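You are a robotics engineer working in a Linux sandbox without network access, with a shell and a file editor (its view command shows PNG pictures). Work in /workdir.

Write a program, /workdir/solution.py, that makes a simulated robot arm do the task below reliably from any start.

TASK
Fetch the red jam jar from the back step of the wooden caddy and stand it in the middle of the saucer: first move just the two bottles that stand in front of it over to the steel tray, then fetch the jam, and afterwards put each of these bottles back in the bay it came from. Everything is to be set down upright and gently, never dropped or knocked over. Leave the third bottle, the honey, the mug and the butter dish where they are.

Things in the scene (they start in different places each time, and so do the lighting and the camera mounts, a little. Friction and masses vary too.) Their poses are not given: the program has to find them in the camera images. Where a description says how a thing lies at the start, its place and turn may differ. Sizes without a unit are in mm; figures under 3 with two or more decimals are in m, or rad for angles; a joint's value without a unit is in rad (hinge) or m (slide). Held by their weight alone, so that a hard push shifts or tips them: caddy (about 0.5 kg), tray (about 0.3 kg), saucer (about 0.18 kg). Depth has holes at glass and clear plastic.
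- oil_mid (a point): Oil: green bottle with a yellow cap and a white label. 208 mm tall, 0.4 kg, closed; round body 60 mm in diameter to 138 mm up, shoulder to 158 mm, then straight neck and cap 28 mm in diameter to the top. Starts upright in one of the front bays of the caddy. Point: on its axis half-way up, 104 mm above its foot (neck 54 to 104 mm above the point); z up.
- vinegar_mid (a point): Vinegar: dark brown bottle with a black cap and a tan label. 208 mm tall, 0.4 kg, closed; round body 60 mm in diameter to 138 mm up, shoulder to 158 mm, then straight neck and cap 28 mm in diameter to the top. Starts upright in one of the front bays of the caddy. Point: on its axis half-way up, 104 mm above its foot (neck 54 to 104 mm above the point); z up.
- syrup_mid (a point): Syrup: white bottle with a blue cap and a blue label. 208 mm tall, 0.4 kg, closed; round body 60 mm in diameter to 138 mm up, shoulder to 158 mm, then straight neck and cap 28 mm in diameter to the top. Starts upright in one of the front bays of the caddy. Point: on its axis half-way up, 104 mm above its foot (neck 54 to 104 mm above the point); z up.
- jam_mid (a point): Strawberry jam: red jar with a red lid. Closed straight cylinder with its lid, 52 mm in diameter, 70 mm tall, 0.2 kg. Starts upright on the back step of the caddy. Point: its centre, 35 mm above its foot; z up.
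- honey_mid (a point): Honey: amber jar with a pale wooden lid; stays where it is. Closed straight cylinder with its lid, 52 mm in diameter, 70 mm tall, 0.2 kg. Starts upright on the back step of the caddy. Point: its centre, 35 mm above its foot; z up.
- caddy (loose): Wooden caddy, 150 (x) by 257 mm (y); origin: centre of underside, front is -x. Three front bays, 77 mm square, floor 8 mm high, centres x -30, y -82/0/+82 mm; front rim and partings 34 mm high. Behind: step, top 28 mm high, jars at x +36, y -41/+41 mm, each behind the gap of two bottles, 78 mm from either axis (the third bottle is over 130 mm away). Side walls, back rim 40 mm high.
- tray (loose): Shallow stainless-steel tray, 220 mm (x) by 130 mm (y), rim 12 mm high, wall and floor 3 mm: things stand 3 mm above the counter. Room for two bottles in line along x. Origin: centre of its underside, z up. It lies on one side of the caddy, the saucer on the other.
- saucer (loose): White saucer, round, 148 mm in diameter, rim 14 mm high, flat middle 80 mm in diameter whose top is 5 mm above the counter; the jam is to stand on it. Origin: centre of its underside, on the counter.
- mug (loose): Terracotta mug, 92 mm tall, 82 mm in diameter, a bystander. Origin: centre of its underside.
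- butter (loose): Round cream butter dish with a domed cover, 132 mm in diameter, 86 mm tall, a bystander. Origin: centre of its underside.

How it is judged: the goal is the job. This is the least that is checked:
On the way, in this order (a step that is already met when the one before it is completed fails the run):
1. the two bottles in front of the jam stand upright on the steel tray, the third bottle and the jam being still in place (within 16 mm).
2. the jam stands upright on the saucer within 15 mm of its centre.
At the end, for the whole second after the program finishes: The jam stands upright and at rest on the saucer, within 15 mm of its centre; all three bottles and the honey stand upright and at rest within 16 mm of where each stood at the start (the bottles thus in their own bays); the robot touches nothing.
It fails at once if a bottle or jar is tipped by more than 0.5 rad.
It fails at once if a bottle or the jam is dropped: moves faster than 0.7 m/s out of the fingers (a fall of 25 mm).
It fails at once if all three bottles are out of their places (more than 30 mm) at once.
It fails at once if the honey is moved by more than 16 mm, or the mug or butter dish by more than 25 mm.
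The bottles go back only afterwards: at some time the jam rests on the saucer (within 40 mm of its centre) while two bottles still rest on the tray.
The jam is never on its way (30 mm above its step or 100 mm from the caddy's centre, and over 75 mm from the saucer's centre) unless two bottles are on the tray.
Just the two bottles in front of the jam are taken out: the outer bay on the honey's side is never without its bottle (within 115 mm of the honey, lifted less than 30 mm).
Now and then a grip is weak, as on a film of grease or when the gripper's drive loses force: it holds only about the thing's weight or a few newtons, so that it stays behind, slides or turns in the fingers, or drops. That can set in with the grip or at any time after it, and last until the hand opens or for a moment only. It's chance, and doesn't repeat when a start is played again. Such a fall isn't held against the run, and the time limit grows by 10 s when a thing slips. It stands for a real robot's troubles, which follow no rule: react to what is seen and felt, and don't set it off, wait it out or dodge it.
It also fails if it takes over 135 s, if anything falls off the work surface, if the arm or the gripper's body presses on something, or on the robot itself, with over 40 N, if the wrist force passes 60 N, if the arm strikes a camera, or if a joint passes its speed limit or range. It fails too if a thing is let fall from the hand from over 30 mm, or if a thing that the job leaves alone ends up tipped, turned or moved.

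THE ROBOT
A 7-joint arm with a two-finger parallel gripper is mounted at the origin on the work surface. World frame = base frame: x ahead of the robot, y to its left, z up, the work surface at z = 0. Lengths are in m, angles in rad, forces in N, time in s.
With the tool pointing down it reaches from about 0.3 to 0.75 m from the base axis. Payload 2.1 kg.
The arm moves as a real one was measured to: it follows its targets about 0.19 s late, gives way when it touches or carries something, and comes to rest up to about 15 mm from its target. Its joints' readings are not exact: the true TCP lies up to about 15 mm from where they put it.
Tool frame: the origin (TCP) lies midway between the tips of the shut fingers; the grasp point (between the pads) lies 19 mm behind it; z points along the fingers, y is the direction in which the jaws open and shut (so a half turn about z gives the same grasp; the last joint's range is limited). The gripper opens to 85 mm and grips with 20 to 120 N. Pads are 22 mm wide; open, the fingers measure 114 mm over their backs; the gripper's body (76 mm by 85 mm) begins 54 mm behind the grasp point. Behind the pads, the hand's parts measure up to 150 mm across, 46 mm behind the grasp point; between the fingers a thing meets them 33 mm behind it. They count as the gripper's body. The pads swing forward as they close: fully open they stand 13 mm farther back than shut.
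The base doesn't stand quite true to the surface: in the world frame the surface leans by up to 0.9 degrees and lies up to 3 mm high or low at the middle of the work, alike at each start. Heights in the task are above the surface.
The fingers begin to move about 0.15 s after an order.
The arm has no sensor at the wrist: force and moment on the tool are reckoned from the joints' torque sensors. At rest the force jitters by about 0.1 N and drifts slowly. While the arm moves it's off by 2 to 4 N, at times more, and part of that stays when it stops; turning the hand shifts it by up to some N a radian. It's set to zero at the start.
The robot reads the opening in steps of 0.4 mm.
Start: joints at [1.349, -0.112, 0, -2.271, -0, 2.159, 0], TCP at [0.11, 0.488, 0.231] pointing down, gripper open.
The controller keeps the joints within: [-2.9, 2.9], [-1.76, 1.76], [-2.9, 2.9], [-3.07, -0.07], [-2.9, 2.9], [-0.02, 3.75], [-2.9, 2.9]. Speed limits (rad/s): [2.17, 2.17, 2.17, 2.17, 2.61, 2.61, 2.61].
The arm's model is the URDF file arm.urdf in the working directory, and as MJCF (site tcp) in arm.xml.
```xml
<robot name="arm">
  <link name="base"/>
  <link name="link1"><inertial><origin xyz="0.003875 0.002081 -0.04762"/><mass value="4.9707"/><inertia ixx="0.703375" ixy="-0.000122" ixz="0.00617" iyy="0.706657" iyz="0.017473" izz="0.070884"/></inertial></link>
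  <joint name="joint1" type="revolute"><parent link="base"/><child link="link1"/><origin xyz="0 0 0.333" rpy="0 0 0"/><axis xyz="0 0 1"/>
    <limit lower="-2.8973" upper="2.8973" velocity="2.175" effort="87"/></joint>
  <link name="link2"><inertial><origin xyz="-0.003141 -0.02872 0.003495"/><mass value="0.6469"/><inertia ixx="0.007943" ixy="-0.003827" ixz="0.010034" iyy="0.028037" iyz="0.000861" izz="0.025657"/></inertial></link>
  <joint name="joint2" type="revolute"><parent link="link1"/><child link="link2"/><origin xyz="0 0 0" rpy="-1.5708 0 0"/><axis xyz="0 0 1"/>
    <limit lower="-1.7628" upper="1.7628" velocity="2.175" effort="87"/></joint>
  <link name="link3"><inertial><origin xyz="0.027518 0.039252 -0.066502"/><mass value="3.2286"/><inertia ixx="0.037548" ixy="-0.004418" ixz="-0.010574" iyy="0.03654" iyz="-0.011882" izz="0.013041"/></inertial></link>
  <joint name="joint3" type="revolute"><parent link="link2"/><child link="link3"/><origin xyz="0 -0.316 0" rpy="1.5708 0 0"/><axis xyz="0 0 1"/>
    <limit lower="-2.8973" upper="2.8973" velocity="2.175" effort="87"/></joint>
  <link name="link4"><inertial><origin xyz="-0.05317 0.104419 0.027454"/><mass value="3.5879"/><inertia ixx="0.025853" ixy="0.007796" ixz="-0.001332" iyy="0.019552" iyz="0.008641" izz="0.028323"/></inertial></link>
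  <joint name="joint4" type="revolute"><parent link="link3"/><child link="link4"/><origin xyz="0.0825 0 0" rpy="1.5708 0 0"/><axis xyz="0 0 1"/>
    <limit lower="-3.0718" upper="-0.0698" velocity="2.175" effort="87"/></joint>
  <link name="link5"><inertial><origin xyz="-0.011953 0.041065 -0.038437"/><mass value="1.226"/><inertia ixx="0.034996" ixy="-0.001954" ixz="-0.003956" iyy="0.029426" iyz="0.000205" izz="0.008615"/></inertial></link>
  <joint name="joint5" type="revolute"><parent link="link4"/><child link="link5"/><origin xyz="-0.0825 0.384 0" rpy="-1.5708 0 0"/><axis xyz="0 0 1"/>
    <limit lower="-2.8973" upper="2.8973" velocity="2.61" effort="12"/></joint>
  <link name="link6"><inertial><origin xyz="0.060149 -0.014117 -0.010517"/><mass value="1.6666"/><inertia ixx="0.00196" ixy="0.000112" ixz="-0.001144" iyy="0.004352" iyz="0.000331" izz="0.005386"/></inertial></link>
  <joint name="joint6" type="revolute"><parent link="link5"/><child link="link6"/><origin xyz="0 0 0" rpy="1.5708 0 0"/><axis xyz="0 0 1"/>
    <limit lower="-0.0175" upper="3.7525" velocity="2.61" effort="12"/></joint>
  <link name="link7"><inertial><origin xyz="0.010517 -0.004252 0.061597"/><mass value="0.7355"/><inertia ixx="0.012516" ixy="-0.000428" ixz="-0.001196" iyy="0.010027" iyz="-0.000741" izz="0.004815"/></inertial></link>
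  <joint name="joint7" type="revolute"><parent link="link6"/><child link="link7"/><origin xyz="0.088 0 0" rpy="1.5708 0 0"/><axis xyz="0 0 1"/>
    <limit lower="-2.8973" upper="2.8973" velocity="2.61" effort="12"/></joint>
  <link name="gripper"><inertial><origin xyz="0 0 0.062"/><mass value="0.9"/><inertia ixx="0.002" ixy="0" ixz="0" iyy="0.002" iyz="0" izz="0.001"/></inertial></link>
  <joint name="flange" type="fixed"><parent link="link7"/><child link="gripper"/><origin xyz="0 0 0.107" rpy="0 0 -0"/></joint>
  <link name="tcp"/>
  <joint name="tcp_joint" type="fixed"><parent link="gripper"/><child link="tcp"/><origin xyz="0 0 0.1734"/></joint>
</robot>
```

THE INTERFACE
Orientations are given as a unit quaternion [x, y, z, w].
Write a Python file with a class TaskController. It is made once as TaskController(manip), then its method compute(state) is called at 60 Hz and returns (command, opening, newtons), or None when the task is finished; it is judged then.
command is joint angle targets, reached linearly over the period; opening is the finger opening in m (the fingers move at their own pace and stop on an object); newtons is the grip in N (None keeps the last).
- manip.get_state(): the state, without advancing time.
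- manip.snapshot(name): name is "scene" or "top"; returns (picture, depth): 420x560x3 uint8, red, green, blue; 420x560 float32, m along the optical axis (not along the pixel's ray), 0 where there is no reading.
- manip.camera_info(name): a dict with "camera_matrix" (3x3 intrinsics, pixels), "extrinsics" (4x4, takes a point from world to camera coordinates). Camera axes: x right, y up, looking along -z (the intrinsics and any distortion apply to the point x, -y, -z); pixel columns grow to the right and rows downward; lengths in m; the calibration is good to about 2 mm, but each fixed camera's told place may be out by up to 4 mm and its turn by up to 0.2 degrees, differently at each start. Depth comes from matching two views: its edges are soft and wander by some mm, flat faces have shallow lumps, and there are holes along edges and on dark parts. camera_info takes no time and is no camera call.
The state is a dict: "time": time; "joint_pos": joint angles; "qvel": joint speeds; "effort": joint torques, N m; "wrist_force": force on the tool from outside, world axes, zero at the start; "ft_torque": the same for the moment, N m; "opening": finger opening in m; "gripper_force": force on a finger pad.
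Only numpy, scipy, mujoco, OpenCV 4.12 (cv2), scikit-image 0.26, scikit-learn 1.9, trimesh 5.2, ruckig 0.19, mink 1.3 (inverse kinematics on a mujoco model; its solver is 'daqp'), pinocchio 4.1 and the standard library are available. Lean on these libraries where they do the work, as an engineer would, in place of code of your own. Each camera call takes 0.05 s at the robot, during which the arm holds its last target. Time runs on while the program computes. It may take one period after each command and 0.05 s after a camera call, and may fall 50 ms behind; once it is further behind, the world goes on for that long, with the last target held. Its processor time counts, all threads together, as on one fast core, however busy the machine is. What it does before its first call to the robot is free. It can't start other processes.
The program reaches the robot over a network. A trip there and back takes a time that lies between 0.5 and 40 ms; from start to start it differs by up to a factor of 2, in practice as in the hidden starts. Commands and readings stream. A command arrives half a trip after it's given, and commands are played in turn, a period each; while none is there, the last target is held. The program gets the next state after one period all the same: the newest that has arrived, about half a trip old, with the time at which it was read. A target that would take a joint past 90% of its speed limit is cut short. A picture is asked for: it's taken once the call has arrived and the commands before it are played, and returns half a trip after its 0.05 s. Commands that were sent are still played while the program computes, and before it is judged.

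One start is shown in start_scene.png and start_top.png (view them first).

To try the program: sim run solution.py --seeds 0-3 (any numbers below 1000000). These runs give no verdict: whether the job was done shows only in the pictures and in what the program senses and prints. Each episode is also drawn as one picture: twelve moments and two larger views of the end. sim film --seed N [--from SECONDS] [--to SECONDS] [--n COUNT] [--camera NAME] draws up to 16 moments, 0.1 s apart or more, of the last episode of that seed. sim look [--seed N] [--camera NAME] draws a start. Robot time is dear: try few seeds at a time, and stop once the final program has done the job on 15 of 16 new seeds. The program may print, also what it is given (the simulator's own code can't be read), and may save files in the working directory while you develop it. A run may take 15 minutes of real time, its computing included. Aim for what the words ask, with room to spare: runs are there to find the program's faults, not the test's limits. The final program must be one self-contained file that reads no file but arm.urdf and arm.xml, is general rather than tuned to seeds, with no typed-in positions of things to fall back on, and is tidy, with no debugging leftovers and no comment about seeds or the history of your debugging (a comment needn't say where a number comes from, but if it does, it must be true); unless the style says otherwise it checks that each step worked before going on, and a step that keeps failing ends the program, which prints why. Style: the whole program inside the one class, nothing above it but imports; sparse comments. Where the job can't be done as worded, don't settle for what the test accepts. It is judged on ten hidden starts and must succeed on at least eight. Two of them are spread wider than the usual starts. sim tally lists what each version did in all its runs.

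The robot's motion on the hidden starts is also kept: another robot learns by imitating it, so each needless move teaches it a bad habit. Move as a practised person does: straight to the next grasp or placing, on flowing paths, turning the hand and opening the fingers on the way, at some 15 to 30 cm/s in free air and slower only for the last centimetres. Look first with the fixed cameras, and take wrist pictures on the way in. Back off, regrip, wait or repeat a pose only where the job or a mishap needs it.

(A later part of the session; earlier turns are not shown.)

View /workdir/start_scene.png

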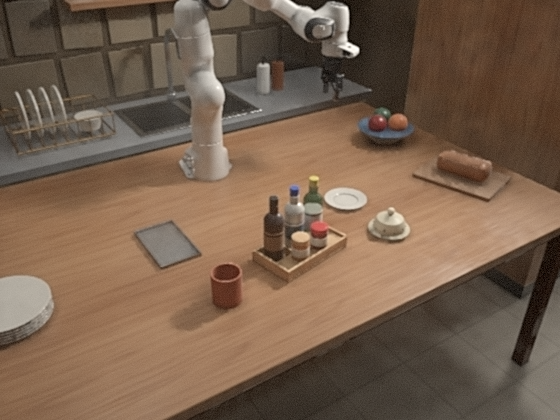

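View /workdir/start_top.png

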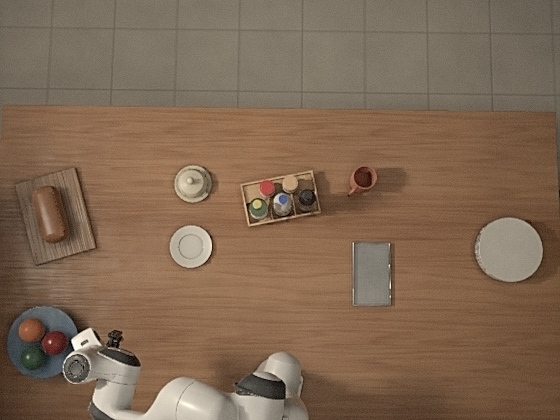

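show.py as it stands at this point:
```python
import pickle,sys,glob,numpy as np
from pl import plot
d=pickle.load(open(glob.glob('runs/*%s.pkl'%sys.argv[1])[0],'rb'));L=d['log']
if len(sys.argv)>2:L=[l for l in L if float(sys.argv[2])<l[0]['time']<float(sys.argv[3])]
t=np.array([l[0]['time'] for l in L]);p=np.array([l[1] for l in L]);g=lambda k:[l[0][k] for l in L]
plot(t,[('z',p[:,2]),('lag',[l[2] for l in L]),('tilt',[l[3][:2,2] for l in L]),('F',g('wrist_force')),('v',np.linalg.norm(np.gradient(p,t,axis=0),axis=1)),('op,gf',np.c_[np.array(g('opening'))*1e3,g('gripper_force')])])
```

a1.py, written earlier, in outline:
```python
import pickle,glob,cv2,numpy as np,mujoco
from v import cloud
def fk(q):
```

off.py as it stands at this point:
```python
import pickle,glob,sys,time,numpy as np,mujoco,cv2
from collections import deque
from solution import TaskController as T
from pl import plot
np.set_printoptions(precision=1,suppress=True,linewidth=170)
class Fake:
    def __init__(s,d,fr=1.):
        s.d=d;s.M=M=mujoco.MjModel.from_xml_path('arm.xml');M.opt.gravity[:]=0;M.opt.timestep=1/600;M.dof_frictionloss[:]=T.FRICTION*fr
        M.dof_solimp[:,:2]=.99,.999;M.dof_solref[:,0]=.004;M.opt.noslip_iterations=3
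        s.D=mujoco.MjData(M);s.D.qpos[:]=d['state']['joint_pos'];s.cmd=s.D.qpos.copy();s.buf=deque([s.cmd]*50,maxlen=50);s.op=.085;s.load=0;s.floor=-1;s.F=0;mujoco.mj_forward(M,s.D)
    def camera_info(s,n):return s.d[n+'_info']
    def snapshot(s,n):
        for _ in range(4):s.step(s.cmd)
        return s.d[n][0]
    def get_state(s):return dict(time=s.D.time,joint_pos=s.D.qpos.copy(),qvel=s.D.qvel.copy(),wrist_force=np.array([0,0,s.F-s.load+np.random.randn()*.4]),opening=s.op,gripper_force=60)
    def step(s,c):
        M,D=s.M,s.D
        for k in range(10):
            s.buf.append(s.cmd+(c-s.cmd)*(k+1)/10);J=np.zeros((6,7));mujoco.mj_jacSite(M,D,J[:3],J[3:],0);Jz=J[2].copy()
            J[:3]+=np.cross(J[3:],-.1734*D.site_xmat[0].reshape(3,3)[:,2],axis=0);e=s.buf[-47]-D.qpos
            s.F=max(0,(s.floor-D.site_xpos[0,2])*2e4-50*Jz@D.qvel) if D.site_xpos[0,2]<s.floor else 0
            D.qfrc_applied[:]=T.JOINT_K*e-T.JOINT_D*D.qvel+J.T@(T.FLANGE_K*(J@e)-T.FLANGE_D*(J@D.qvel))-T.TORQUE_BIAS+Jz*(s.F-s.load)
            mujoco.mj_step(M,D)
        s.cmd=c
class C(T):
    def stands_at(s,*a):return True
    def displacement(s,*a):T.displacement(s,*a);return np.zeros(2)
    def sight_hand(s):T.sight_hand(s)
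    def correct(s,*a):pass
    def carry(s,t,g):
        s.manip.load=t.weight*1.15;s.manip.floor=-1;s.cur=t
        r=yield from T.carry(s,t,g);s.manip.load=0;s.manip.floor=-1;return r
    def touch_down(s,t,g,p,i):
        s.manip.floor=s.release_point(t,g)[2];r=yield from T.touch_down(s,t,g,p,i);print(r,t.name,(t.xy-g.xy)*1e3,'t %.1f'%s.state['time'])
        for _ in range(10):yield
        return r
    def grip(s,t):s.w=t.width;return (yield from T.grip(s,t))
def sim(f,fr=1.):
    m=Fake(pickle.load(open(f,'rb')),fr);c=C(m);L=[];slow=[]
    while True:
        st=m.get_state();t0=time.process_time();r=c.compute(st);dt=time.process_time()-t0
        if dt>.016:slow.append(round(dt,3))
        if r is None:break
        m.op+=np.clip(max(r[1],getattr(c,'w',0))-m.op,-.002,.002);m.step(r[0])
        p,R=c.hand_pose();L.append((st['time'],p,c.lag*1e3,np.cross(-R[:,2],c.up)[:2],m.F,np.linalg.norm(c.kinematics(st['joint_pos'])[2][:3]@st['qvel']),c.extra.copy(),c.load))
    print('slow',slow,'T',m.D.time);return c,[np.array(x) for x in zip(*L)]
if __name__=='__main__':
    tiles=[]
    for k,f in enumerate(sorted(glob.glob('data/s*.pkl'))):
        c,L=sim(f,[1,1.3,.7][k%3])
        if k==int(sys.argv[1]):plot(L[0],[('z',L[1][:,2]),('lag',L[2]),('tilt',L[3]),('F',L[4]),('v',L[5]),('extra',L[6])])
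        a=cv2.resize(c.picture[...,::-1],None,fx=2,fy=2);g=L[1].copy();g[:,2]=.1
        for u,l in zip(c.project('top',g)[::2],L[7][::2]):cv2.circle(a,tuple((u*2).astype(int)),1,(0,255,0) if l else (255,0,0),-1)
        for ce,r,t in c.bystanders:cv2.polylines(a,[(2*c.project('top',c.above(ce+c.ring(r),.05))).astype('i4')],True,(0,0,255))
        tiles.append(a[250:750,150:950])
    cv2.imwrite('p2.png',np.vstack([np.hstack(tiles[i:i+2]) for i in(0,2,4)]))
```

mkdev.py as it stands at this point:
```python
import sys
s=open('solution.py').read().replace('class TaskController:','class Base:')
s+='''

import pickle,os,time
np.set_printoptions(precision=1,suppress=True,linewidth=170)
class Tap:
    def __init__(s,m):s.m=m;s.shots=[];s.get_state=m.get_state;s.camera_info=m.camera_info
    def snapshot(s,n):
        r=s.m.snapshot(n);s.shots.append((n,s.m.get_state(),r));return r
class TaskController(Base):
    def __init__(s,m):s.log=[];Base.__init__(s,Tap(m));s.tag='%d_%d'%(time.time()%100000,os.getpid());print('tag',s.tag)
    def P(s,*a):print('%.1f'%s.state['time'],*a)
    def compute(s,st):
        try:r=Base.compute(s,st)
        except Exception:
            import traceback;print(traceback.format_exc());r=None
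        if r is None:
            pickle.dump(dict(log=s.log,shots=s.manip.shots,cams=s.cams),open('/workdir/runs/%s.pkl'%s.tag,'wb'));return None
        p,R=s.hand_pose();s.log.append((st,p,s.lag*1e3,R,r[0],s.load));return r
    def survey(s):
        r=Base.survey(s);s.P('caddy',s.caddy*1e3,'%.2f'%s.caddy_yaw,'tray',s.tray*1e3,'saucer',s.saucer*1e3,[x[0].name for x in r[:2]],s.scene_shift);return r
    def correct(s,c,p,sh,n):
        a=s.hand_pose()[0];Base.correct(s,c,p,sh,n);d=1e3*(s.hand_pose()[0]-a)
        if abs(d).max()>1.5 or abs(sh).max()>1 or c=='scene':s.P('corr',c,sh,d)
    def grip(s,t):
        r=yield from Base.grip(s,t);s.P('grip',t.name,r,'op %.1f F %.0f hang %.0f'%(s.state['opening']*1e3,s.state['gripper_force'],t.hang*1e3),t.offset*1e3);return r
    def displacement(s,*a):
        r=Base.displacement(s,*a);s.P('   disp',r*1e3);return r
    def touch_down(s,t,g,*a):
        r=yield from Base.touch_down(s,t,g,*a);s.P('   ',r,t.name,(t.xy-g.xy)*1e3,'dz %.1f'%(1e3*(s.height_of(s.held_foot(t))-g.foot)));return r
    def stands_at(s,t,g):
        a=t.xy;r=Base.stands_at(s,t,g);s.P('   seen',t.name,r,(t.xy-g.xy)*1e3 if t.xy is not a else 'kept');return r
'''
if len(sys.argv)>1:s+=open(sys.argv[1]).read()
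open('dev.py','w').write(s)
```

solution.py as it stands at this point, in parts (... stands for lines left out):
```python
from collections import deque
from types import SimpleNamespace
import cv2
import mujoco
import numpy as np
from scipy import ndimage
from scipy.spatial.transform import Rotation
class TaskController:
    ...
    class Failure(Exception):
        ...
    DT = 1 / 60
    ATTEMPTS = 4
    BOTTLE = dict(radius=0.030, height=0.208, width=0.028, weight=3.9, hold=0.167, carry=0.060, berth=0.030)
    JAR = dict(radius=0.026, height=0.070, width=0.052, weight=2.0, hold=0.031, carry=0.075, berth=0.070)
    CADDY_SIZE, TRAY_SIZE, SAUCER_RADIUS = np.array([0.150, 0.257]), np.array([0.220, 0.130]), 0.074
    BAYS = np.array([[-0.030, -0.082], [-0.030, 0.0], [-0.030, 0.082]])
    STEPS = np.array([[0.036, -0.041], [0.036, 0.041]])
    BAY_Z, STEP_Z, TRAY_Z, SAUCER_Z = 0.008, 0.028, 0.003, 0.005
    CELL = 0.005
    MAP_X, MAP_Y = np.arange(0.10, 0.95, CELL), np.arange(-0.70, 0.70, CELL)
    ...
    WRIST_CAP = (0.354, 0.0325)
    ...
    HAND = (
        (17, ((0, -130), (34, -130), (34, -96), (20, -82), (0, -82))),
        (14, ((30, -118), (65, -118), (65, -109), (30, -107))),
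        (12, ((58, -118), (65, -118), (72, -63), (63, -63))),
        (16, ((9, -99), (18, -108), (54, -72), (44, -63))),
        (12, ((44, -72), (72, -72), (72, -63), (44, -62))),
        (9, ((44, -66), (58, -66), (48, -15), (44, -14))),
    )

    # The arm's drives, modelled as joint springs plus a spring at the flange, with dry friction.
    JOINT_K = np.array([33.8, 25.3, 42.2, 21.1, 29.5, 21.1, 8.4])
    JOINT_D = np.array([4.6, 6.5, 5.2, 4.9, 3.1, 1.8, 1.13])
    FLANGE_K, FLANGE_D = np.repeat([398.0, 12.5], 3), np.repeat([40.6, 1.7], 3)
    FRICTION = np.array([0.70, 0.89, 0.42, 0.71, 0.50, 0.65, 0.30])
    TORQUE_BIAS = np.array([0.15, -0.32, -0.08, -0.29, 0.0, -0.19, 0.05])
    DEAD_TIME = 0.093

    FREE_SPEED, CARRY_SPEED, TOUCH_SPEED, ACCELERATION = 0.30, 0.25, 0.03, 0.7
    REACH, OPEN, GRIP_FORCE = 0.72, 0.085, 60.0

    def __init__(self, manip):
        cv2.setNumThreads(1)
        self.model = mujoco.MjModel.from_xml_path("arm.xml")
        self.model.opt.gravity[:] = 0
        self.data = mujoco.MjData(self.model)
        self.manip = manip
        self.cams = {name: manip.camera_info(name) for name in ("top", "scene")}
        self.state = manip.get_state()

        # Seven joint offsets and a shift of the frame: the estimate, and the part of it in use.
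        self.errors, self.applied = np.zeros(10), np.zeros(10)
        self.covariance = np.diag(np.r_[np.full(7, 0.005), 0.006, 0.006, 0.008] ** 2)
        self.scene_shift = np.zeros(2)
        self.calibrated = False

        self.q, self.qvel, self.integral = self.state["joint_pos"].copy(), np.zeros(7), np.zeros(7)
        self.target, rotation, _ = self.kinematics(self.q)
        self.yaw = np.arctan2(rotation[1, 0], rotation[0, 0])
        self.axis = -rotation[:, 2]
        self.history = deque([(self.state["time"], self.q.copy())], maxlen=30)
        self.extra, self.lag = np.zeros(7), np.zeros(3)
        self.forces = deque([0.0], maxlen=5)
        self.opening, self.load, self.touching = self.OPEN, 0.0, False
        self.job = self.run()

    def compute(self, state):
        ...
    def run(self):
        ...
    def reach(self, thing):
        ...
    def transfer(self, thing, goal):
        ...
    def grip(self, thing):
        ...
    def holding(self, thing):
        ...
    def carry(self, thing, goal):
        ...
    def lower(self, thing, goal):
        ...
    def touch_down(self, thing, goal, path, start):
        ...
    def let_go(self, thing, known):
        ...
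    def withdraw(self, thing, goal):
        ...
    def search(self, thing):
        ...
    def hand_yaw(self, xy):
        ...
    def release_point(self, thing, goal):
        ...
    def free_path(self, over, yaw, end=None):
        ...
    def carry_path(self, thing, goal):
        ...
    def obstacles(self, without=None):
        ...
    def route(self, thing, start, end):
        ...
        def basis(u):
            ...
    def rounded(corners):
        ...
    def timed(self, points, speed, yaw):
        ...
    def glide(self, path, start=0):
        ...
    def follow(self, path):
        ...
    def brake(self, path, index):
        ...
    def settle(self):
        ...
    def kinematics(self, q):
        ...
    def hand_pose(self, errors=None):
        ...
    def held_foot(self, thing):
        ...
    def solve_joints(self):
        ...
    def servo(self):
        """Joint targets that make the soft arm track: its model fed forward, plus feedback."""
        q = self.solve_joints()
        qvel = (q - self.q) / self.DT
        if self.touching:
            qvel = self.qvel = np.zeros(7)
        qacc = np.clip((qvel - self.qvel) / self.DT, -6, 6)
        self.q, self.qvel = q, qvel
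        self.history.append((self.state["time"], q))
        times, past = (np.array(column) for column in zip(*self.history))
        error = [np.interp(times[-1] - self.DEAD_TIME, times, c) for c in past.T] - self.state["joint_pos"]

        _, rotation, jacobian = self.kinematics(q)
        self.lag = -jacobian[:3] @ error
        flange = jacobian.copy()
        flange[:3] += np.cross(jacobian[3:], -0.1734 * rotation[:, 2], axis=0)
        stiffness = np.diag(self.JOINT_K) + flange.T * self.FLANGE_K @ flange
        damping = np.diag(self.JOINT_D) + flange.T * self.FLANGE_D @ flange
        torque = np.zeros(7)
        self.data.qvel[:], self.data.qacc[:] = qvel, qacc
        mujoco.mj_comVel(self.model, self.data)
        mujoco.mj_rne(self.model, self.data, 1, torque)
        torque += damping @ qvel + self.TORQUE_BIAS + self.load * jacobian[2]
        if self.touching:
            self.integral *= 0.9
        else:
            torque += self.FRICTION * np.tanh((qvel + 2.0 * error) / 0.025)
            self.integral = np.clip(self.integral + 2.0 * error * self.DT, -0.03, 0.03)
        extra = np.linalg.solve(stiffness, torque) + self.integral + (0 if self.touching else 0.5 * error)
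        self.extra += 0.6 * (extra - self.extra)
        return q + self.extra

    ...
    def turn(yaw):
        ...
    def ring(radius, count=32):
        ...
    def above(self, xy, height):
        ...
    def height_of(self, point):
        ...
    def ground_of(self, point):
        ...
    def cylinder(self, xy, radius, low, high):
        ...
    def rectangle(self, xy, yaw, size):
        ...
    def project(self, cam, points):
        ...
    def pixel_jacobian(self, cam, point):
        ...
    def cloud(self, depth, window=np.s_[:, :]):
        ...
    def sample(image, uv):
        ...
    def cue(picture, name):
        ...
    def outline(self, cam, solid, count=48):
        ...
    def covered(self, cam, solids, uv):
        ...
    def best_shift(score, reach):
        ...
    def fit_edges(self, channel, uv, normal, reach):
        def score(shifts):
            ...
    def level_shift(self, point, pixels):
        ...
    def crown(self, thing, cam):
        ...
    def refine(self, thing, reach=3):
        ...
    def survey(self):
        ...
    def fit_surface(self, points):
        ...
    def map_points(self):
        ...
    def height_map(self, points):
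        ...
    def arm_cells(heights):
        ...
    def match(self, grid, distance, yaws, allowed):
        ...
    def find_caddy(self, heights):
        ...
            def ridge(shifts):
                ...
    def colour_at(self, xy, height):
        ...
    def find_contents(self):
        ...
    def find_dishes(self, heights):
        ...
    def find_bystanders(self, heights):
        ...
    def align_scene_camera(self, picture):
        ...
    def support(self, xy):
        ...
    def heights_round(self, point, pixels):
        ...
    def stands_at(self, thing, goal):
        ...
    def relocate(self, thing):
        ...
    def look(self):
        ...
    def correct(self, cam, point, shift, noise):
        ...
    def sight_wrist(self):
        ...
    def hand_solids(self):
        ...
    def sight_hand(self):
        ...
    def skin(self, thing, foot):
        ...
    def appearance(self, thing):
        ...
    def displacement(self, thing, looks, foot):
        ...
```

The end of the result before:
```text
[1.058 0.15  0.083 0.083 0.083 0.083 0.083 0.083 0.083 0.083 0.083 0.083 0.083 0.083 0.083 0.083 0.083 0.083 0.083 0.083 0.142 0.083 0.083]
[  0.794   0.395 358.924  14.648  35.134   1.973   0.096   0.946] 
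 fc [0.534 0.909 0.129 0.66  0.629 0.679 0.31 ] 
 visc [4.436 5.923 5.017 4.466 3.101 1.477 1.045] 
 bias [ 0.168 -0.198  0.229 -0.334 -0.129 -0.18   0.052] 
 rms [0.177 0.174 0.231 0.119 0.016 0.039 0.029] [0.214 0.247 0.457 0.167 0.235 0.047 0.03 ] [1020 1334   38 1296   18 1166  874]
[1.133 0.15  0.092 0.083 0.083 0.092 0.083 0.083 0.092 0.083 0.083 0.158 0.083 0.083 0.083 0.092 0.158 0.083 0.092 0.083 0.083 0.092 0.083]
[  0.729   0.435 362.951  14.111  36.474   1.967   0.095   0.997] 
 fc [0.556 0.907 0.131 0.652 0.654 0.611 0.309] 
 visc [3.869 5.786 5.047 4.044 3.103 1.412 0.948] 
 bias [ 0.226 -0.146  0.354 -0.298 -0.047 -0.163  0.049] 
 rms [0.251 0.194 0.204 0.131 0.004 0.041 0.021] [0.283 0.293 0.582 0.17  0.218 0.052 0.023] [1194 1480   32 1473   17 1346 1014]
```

```bash
cd /workdir; export OMP_NUM_THREADS=1 OPENBLAS_NUM_THREADS=1; cat > tune.py <<'E'
import sys,io,contextlib,numpy as np,glob,importlib,types
from multiprocessing import Pool
src=open('solution.py').read();off=open('off.py').read().replace('from solution import TaskController as T','').split("if __name__")[0].replace('range(4):s.step','range(5):s.step')
def job(p):
    kp,ki,kf,lead=p
    s=src.replace('0.5 * error','%f * error'%kp).replace('self.integral + 2.0 *','self.integral + %f *'%ki).replace('qvel + 2.0 * error','qvel + %f * qacc + %f * error'%(lead,kf)).replace('times[-1] - self.DEAD_TIME','times[-1] - 0.1')
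    g={};exec(s,g);g['T']=g['TaskController'];exec(off,g);out=[]
    for f,fr in(('data/s1_987.pkl',1.15),('data/s2_978.pkl',.85)):
        with contextlib.redirect_stdout(io.StringIO()):c,L=g['sim'](f,fr)
        rest=L[5]<.002;out+=[np.sqrt((L[2]**2).sum(1).mean()),abs(L[2]).max(),np.linalg.norm(L[2][rest],axis=1).mean(),1e3*np.linalg.norm(L[3][300:],axis=1).mean()]
    return p,np.round(out,2).tolist()
if __name__=='__main__':
    for r in Pool(4).map(job,[(.5,2,2,0),(.2,2,2,0),(0,2,2,0),(0,1,2,0),(.2,1,2,0),(0,1,1,0),(0,1,4,0),(0,.5,2,0),(0,1,2,.03),(0,1,2,.06),(-.2,1,2,0),(0,1,0,0)]):print(r)
E
python3 tune.py
```

```text
((0.5, 2, 2, 0), [2.3, 8.47, 1.68, 3.01, 2.58, 7.97, 1.7, 2.68])
((0.2, 2, 2, 0), [2.42, 8.42, 1.54, 3.17, 2.8, 9.24, 1.77, 2.77])
((0, 2, 2, 0), [2.58, 9.68, 1.46, 3.39, 3.0, 10.01, 1.74, 2.98])
((0, 1, 2, 0), [2.48, 7.96, 1.69, 3.86, 3.0, 9.14, 2.04, 2.89])
((0.2, 1, 2, 0), [2.35, 8.0, 1.63, 3.7, 2.78, 8.18, 1.98, 2.8])
((0, 1, 1, 0), [2.49, 7.97, 1.74, 4.08, 3.05, 9.19, 2.07, 2.97])
((0, 1, 4, 0), [2.45, 7.99, 1.71, 3.65, 2.97, 8.72, 2.15, 2.89])
((0, 0.5, 2, 0), [2.51, 7.14, 1.95, 4.13, 3.1, 8.29, 2.14, 3.08])
((0, 1, 2, 0.03), [2.38, 7.92, 1.73, 3.98, 2.94, 8.3, 2.11, 2.84])
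((0, 1, 2, 0.06), [2.33, 7.7, 1.81, 4.23, 2.92, 8.42, 2.27, 2.8])
((-0.2, 1, 2, 0), [2.65, 7.88, 1.9, 4.2, 3.32, 9.31, 2.23, 3.11])
((0, 1, 0, 0), [2.5, 7.99, 1.75, 4.03, 3.12, 9.26, 2.1, 3.09])
```

```bash
cd /workdir; export OMP_NUM_THREADS=1 OPENBLAS_NUM_THREADS=1; python3 - <<'E'
s=open('solution.py').read()
a=s.index('        q = self.solve_joints()\n');b=s.index("        self.history.append")
s=s[:a]+'''        q, self.q = self.q, self.solve_joints()
        before, self.qvel = self.qvel, (self.q - q) / self.DT * (not self.touching)
        qvel, qacc = (before + self.qvel) / 2, np.clip((self.qvel - before) / self.DT, -6, 6)
'''+s[b:]
s=s.replace('''        self.extra += 0.6 * (extra - self.extra)
        return q + self.extra''','''        self.command = self.command + 0.6 * (q + extra - self.command)
        return self.command''').replace("self.extra, self.lag = np.zeros(7), np.zeros(3)","self.command, self.lag = self.q.copy(), np.zeros(3)").replace('DEAD_TIME = 0.093','DEAD_TIME = 0.105')
s=s.replace("[4.6, 6.5, 5.2, 4.9, 3.1, 1.8, 1.13]","[4.6, 6.3, 5.2, 4.8, 3.1, 1.7, 1.1]").replace("[0.70, 0.89, 0.42, 0.71, 0.50, 0.65, 0.30]","[0.62, 0.90, 0.30, 0.68, 0.55, 0.65, 0.30]").replace("[0.15, -0.32, -0.08, -0.29, 0.0, -0.19, 0.05]","[0.17, -0.22, 0.0, -0.30, 0.0, -0.18, 0.05]").replace("[40.6, 1.7]","[39.5, 1.8]")
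open('solution.py','w').write(s)
s=open('off.py').read().replace('c.extra.copy()','c.command-c.q').replace('range(4):s.step','range(5):s.step');open('off.py','w').write(s)
s=open('tune.py').read().replace(".replace('times[-1] - self.DEAD_TIME','times[-1] - 0.1')","");s=s[:s.index('[(.5,2')]+'[(.5,2,2,0),(.2,2,2,0),(0,2,2,0),(.2,1,2,0),(.2,1.5,2,.03),(.3,1.5,1,.03),(.2,1.5,3,.05),(.4,1,2,.03)]):print(r)';open('tune.py','w').write(s)
E
python3 tune.py; python3 off.py 1 | grep slow
```

View /workdir/p.png

```text
((0.5, 2, 2, 0), [1.86, 6.72, 1.45, 3.14, 2.03, 7.0, 1.44, 2.52])
((0.2, 2, 2, 0), [1.9, 7.63, 1.47, 3.4, 2.14, 7.99, 1.44, 2.67])
((0, 2, 2, 0), [1.96, 8.59, 1.42, 3.54, 2.25, 8.65, 1.45, 2.77])
((0.2, 1, 2, 0), [1.83, 6.91, 1.59, 3.93, 2.1, 7.26, 1.54, 2.76])
((0.2, 1.5, 2, 0.03), [1.83, 6.94, 1.56, 3.79, 2.07, 6.89, 1.53, 2.64])
((0.3, 1.5, 1, 0.03), [1.84, 6.72, 1.57, 3.89, 2.05, 6.75, 1.52, 2.62])
((0.2, 1.5, 3, 0.05), [1.83, 6.85, 1.67, 3.8, 2.08, 7.78, 1.67, 2.74])
((0.4, 1, 2, 0.03), [1.8, 6.32, 1.65, 3.82, 2.02, 7.3, 1.6, 2.59])
slow [0.611, 0.023, 0.017] T 42.64999999997745
slow [0.605, 0.02, 0.019] T 45.68333333330803
slow [0.79, 0.019, 0.017] T 39.149999999980636
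slow [0.621, 0.019] T 40.04999999997982
slow [0.598, 0.019, 0.017] T 42.116666666644605
slow [0.556, 0.018] T 42.98333333331048
```

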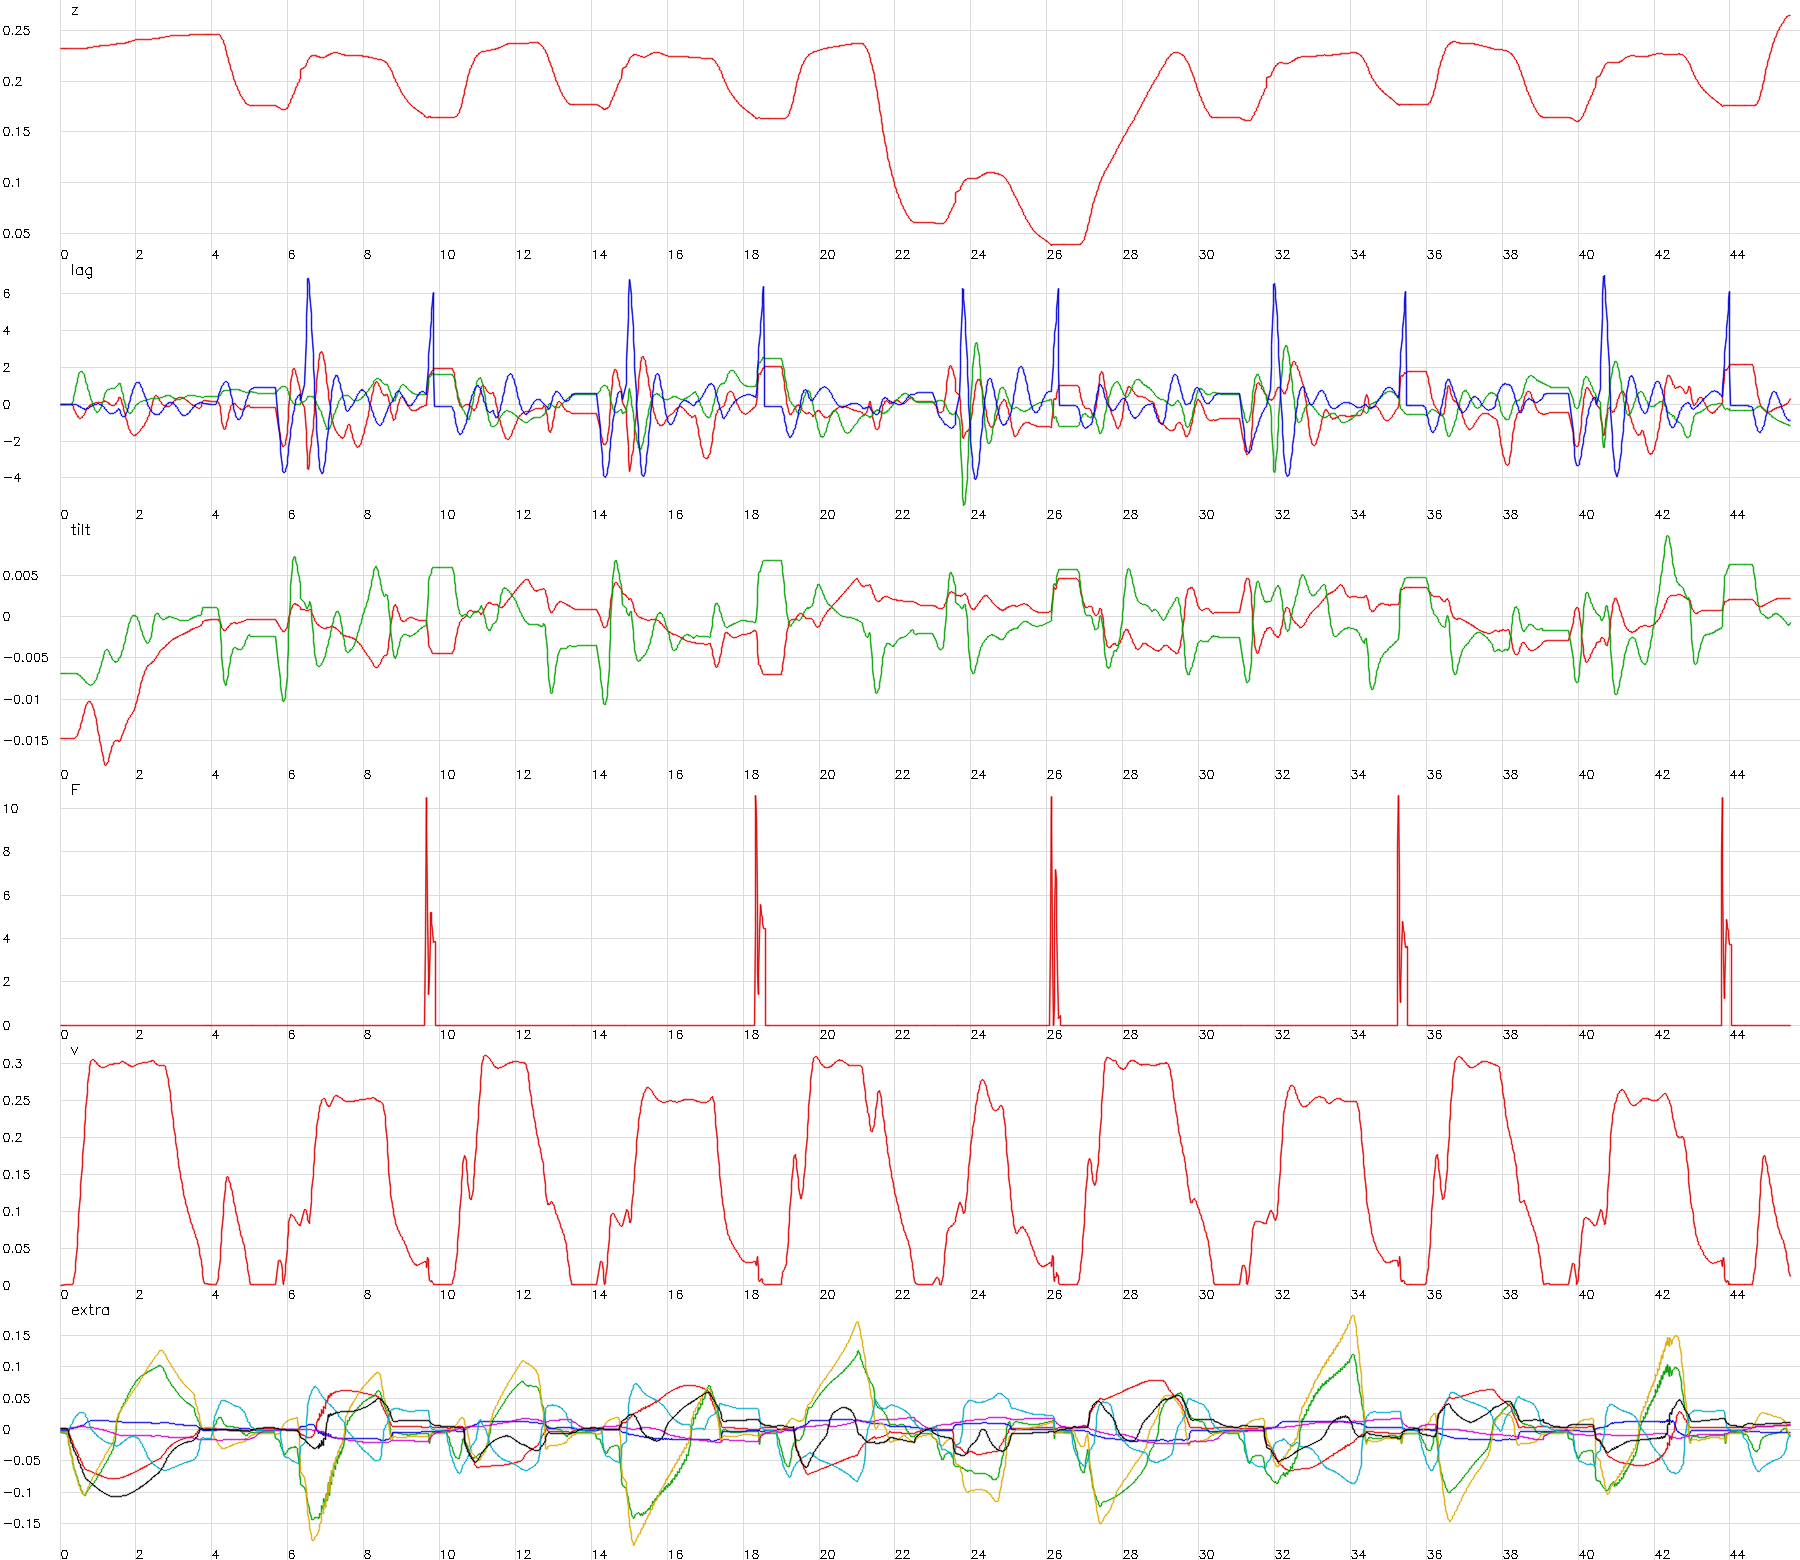

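```bash
cd /workdir; python3 - <<'E'
s=open('solution.py').read()
s=s.replace('0.5 * error','0.35 * error').replace('self.integral + 2.0 *','self.integral + 1.5 *');open('solution.py','w').write(s)
s=open('mkdev.py').read()
s=s.replace("s.log=[];Base","s.log=[];s.ev=[];Base").replace("cams=s.cams)","cams=s.cams,ev=s.ev,plane=s.plane,shift=s.scene_shift)")
s=s.replace("a=s.hand_pose()[0];Base.correct","s.ev.append(('corr',c,s.state['joint_pos'],s.hand_pose(),p,s.project(c,p)+sh));a=s.hand_pose()[0];Base.correct")
s=s.replace("r=yield from Base.grip(s,t);","r=yield from Base.grip(s,t);s.ev.append(('grip',t.name,s.state['joint_pos'],t.xy,t.foot));")
s=s.replace("r=yield from Base.touch_down(s,t,g,*a);","r=yield from Base.touch_down(s,t,g,*a);s.ev.append(('down',t.name,s.state['joint_pos'],t.xy,t.foot));")
s=s.replace("r=Base.stands_at(s,t,g);","r=Base.stands_at(s,t,g);s.ev.append(('seen',t.name,t.xy is not a,t.xy,t.foot));")
open('mkdev.py','w').write(s)
E
python3 mkdev.py; sim run dev.py --seeds 2-7 > o1.txt; grep -v "grip.*True\|disp \[ *-\?[02]\. *-\?[02]\.\]" o1.txt
```

```text
seed 2: ran (42.54 s, 0.85 s of it while the program computed)
  peaks (forces smoothed over 0.04 s; joint_speed as a share of its limit): {'wrist_N': 7.9, 'joint_speed': 0.43}
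  printed:
    tag 23886_12956
    0.0 corr top [ 0.6 -3.8] [ 8.3 -0.6 -1.8]
    0.0 caddy [682.  -78.4] -0.48 tray [425. 165.] saucer [ 583.9 -312.9] ['vinegar', 'syrup'] [-0.4  0.8]
    4.1 corr top [-0.7 -0.1] [ 0.6  1.6 -1.9]
    4.1 corr scene [ 0.1 -0.9] [0.4 0.2 2.2]
    9.2     down vinegar [0.3 1.3] dz -1.0
    12.2    seen vinegar True kept
    16.7     down syrup [1.1 1.7] dz -1.3
    20.3    seen syrup True [-4.3 -0.6]
    21.7    disp [6. 2.]
    23.9     down jam [ 0.2 -0.3] dz -0.6
    27.6    seen jam True [-5.1  4.9]
    32.0     down syrup [ 1.5 -1.3] dz 1.1
    35.4    seen syrup True [-0.2  2.5]
    39.3     down vinegar [ 1.2 -1.6] dz 0.7
    Done: the jam is on the saucer and the bottles are back in their bays.
seed 3: ran (47.89 s, 0.87 s of it while the program computed)
  peaks (forces smoothed over 0.04 s; joint_speed as a share of its limit): {'wrist_N': 7.64, 'joint_speed': 0.45}
  printed:
    tag 23886_12961
    0.0 corr top [ 1.9 -1.8] [ 3.8 -3.6 -2.7]
    0.0 caddy [ 662.3 -117.8] 0.18 tray [435. 290.] saucer [ 519.9 -357.2] ['syrup', 'oil'] [ 0.8 -0.7]
    4.3 corr scene [0.1 2.2] [-0.3  0.1 -5.3]
    10.4     down syrup [0.5 0.8] dz 0.3
    14.1    seen syrup True [-3.  -2.5]
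    19.1     down oil [0.3 1.7] dz -0.2
    23.1    seen oil True [-0.2 -3.1]
    26.9     down jam [-0.1 -0.3] dz -1.1
    31.0    seen jam True [-3.6 -0.3]
    35.9     down oil [ 1.4 -0.1] dz 0.2
    39.6    seen oil True [-1.   2.2]
    44.6     down syrup [1.5 0.4] dz -0.2
    Done: the jam is on the saucer and the bottles are back in their bays.
seed 4: ran (45.03 s, 1.26 s of it while the program computed)
  peaks (forces smoothed over 0.04 s; joint_speed as a share of its limit): {'wrist_N': 7.85, 'joint_speed': 0.39}
  printed:
    tag 23885_12962
    0.0 corr top [ 1.1 -1.1] [ 2.3 -2.1 -1.6]
    0.0 caddy [595.3  56.7] -0.44 tray [ 405. -330.] saucer [387.9 426.4] ['vinegar', 'syrup'] [ 0.  -1.6]
    3.7 corr top [0.1 1.6] [-3.2 -0.2 -4.1]
    3.7 corr scene [0.1 0.7] [-0.   0.2 -1.8]
    9.0     down vinegar [ 0.8 -1.4] dz -0.3
    12.3    seen vinegar True kept
    16.9     down syrup [ 0.4 -1.8] dz -1.8
    20.3    seen syrup True [-1.6  2.7]
    25.1     down jam [0.2 0.9] dz 0.1
    29.5    seen jam True [-5.5 -1.4]
    34.0     down syrup [0.9 0.7] dz 1.7
    37.3    seen syrup True [-4.4  2.2]
    41.4     down vinegar [0.8 1.1] dz 0.6
    Done: the jam is on the saucer and the bottles are back in their bays.
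seed 5: ran (44.07 s, 0.93 s of it while the program computed)
  peaks (forces smoothed over 0.04 s; joint_speed as a share of its limit): {'wrist_N': 7.06, 'joint_speed': 0.49}
  printed:
    tag 23886_12960
    0.0 corr top [ 0.5 -1.9] [ 4.1 -0.8 -1.2]
    0.0 caddy [658.8  13.6] -0.34 tray [420. 330.] saucer [ 571.1 -349.7] ['oil', 'vinegar'] [-0.7  1.5]
    4.0 corr top [-0.1  1.3] [-2.   0.4 -5.1]
    4.0 corr scene [-0.5 -1.3] [-0.7 -0.9  3.1]
    9.1     down oil [-0.1  1.1] dz -1.2
    12.1    seen oil True [-5.5 -0.8]
    16.6     down vinegar [0.4 1. ] dz -1.7
    20.0    seen vinegar True kept
    25.3     down jam [ 0.8 -0.4] dz 0.3
    29.6    seen jam True [-3.6  6.7]
    34.0     down vinegar [ 1.4 -0.7] dz 1.7
    37.0    seen vinegar True kept
    40.9     down oil [ 1.  -0.7] dz 1.2
    Done: the jam is on the saucer and the bottles are back in their bays.
seed 6: ran (24.5 s, 1.55 s of it while the program computed)
  peaks (forces smoothed over 0.04 s; joint_speed as a share of its limit): {'wrist_N': 8.63, 'joint_speed': 0.47}
  printed:
    tag 23978_18056
    0.0 corr top [ 1.8 -0.4] [ 0.6 -3.6 -2.2]
    0.0 caddy [664.9 -29.4] -0.46 tray [ 555. -300.] saucer [505.3 180.7] ['vinegar', 'oil'] [ 1.  -0.8]
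    5.0 corr scene [-0.6  2.1] [-1.6 -0.7 -5.4]
    10.7     down vinegar [ 0.6 -0.6] dz -0.5
    13.8    seen vinegar True kept
    18.5     down oil [ 0.9 -1. ] dz -1.1
    21.9    seen oil True [0.2 2.8]
    23.1    disp [ 0. 24.]
    Traceback (most recent call last):
      File "/workdir/dev.py", line 819, in compute
        try:r=Base.compute(s,st)
              ~~~~~~~~~~~~^^^^^^
      File "/workdir/dev.py", line 86, in compute
        next(self.job)
        ~~~~^^^^^^^^^^
      File "/workdir/dev.py", line 106, in run
        trouble = yield from self.transfer(thing, goal)
                  ^^^^^^^^^^^^^^^^^^^^^^^^^^^^^^^^^^^^^
      File "/workdir/dev.py", line 139, in transfer
        outcome = yield from self.lower(thing, origin)
                  ^^^^^^^^^^^^^^^^^^^^^^^^^^^^^^^^^^^^
      File "/workdir/dev.py", line 182, in lower
        return (yield from self.touch_down(thing, goal, path, 0))
                ^^^^^^^^^^^^^^^^^^^^^^^^^^^^^^^^^^^^^^^^^^^^^^^^
      File "/workdir/dev.py", line 835, in touch_down
        r=yield from Base.touch_down(s,t,g,*a);s.ev.append(('down',t.name,s.state['joint_pos'],t.xy,t.foot));s.P('   ',r,t.name,(t.xy-g.xy)*1e3,'dz %.1f'%(1e3*(s.height_of(s.held_foot(t))-g.foot)));return r
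          ^^^^^^^^^^^^^^^^^^^^^^^^^^^^^^^^^^^^
      File "/workdir/dev.py", line 186, in touch_down
        for index in self.glide(path, start + 1):
                     ~~~~~~~~~~^^^^^^^^^^^^^^^^^
      File "/workdir/dev.py", line 356, in glide
        self.applied = path.errors + (self.errors - path.errors) * share
                       ^^^^^^^^^^^
    AttributeError: 'types.SimpleNamespace' object has no attribute 'errors'
seed 7: ran (41.99 s, 1.15 s of it while the program computed)
  peaks (forces smoothed over 0.04 s; joint_speed as a share of its limit): {'wrist_N': 10.36, 'joint_speed': 0.41}
  printed:
    tag 23979_18059
    0.0 corr top [ 2.2 -0.6] [ 1.1 -4.3 -2.7]
    0.0 caddy [508.  36.] -0.08 tray [310. 285.] saucer [ 383.2 -229.3] ['vinegar', 'oil'] [ 0.8 -2.6]
    4.1 corr top [-0.5 -0.1] [ 0.4  1.1 -1.6]
    4.1 corr scene [0.3 2.2] [-0.3  0.5 -5.8]
    9.2     down vinegar [-0.2  1.2] dz 0.4
    12.2    seen vinegar True kept
    16.6     down oil [0.7 1.8] dz 0.7
    20.1    seen oil True [-1.6 -4. ]
    23.9     down jam [ 1.9 -1.3] dz -1.1
    27.6    seen jam True [-3.6  1. ]
    31.9     down oil [ 2.  -0.4] dz -0.5
    35.0    seen oil True [-1.3  3.9]
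    38.9     down vinegar [1.5 1. ] dz -0.4
    Done: the jam is on the saucer and the bottles are back in their bays.
seed 2 drawn, picture: /workdir/pics/film_17_2.png
seed 3 drawn, picture: /workdir/pics/film_17_3.png
seed 4 drawn, picture: /workdir/pics/film_17_4.png
seed 5 drawn, picture: /workdir/pics/film_17_5.png
seed 6 drawn, picture: /workdir/pics/film_17_6.png
seed 7 drawn, picture: /workdir/pics/film_17_7.png
6 run
```

```bash
cd /workdir; export OMP_NUM_THREADS=1 OPENBLAS_NUM_THREADS=1; python3 show.py 18056 20 25; cat > cal.py <<'E'
import pickle,glob,numpy as np
from a1 import fk,proj
from scipy.optimize import least_squares
from scipy.spatial.transform import Rotation as Ro
np.set_printoptions(precision=1,suppress=True,linewidth=170)
R=[d for d in(pickle.load(open(f,'rb')) for f in sorted(glob.glob('runs/*.pkl'))) if 'ev' in d]
for d in R:d.pop('shots');d.pop('log')
def res1(d,dq,t,w,ex,verbose=False):
    Rw=Ro.from_rotvec(w).as_matrix();out=[];g={};dn={}
    def F(q):p,r=fk(q+dq);return Rw@(p-[.5,0,0])+[.5,0,0]+t,Rw@r
    pl=d['plane'];up=np.r_[-pl[:2],1]
    ab=lambda xy,h:np.r_[xy,xy@pl[:2]+pl[2]]+h*up
    for e in d['ev']:
        if e[0]=='corr':
            loc=(e[4]-e[3][0])@e[3][1];p,r=F(e[2]);P=p+r@loc
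            if e[1]=='top':P=P+r[:,2]*ex[0]
            x=proj(P,d['cams'][e[1]])+(d['shift'] if e[1]=='scene' else 0)-e[5];out+=list(x/(.3 if e[1]=='top' else .5))
            if verbose and e[1]=='scene':print('  scene',x)
        if e[0]=='grip':g[e[1]]=e
        if e[0]=='down':dn[e[1]]=e
        if e[0]=='seen' and e[2]:
            p,r=F(g[e[1]][2]);h=.167 if e[1]!='jam' else .031;a=(ab(g[e[1]][3],g[e[1]][4]+h)-p)@r[:,0]
            p,r=F(dn[e[1]][2]);x=(p+a*r[:,0]-ab(e[3],e[4]+h))[:2];out+=list(x/.0015)
            if verbose:print('  ',e[1],x*1e3,'across %.1f'%(a*1e3))
    return out
def res(x):
    o=list(x[:7]/.01)+[x[7]/.005]
    for i,d in enumerate(R):
        y=x[8+6*i:14+6*i];o+=res1(d,x[:7],y[:3],y[3:],x[7:8])+list(y[:3]/.005)+list(y[3:]/.002)
    return np.array(o)
s=least_squares(res,np.zeros(8+6*len(R)),x_scale=1e-3);x=s.x
print('dq',x[:8]*1e3,'sd',1e3*np.sqrt(np.diag(np.linalg.inv(s.jac.T@s.jac)))[:8],np.sqrt(np.mean(s.fun**2)))
for i,d in enumerate(R):y=x[8+6*i:14+6*i];print(y*1e3);res1(d,x[:7],y[:3],y[3:],x[7:8],True)
E
python3 cal.py
```

View /workdir/p.png

```text
dq [-1.5  8.3  0.1 -6.1 10.4 -3.6  0.2  1.2] sd [2.1 1.8 2.  1.8 2.2 2.7 9.9 1.5] 0.6019721166675742
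[-2.8 -1.1 -3.2 -0.1 -0.1 -3.1]
  scene [-0.3  0.2]
   syrup [-0.5  0.9] across -0.1
   jam [0.8 0. ] across -0.8
   syrup [1.1 0.3] across 0.0
[ 6.5  0.8  2.3  0.  -1.1  0.5]
  scene [0.1 1. ]
   syrup [-1.3  0.5] across 0.3
   jam [ 1.  -1.3] across -0.6
   syrup [-1.6  0.4] across -0.3
[-0.4  1.4 -0.4  1.4 -0.1 -1.8]
  scene [0.1 1.4]
   oil [-0.3  1.1] across -2.1
   jam [ 0.6 -2.7] across -1.8
[ 1.3 -2.6 -1.4  0.2 -0.3  0.2]
  scene [ 0.3 -1. ]
   syrup [ 1. -0.] across -5.0
   oil [-1.4  0.5] across -4.7
   jam [0.  0.3] across -4.3
   oil [-0.6 -1.5] across -4.0
[-0.8 -2.5 -1.1 -0.7  0.   2.2]
  scene [ 0.4 -0.7]
   oil [-1.8 -0.1] across -1.2
[ 1.  -1.3 -3.   0.2 -2.2  2.4]
  scene [-0.4 -1. ]
   oil [-1.1  1.1] across -1.9
   jam [0.1 1. ] across -2.9
   oil [-1.2 -1.6] across -1.0
```

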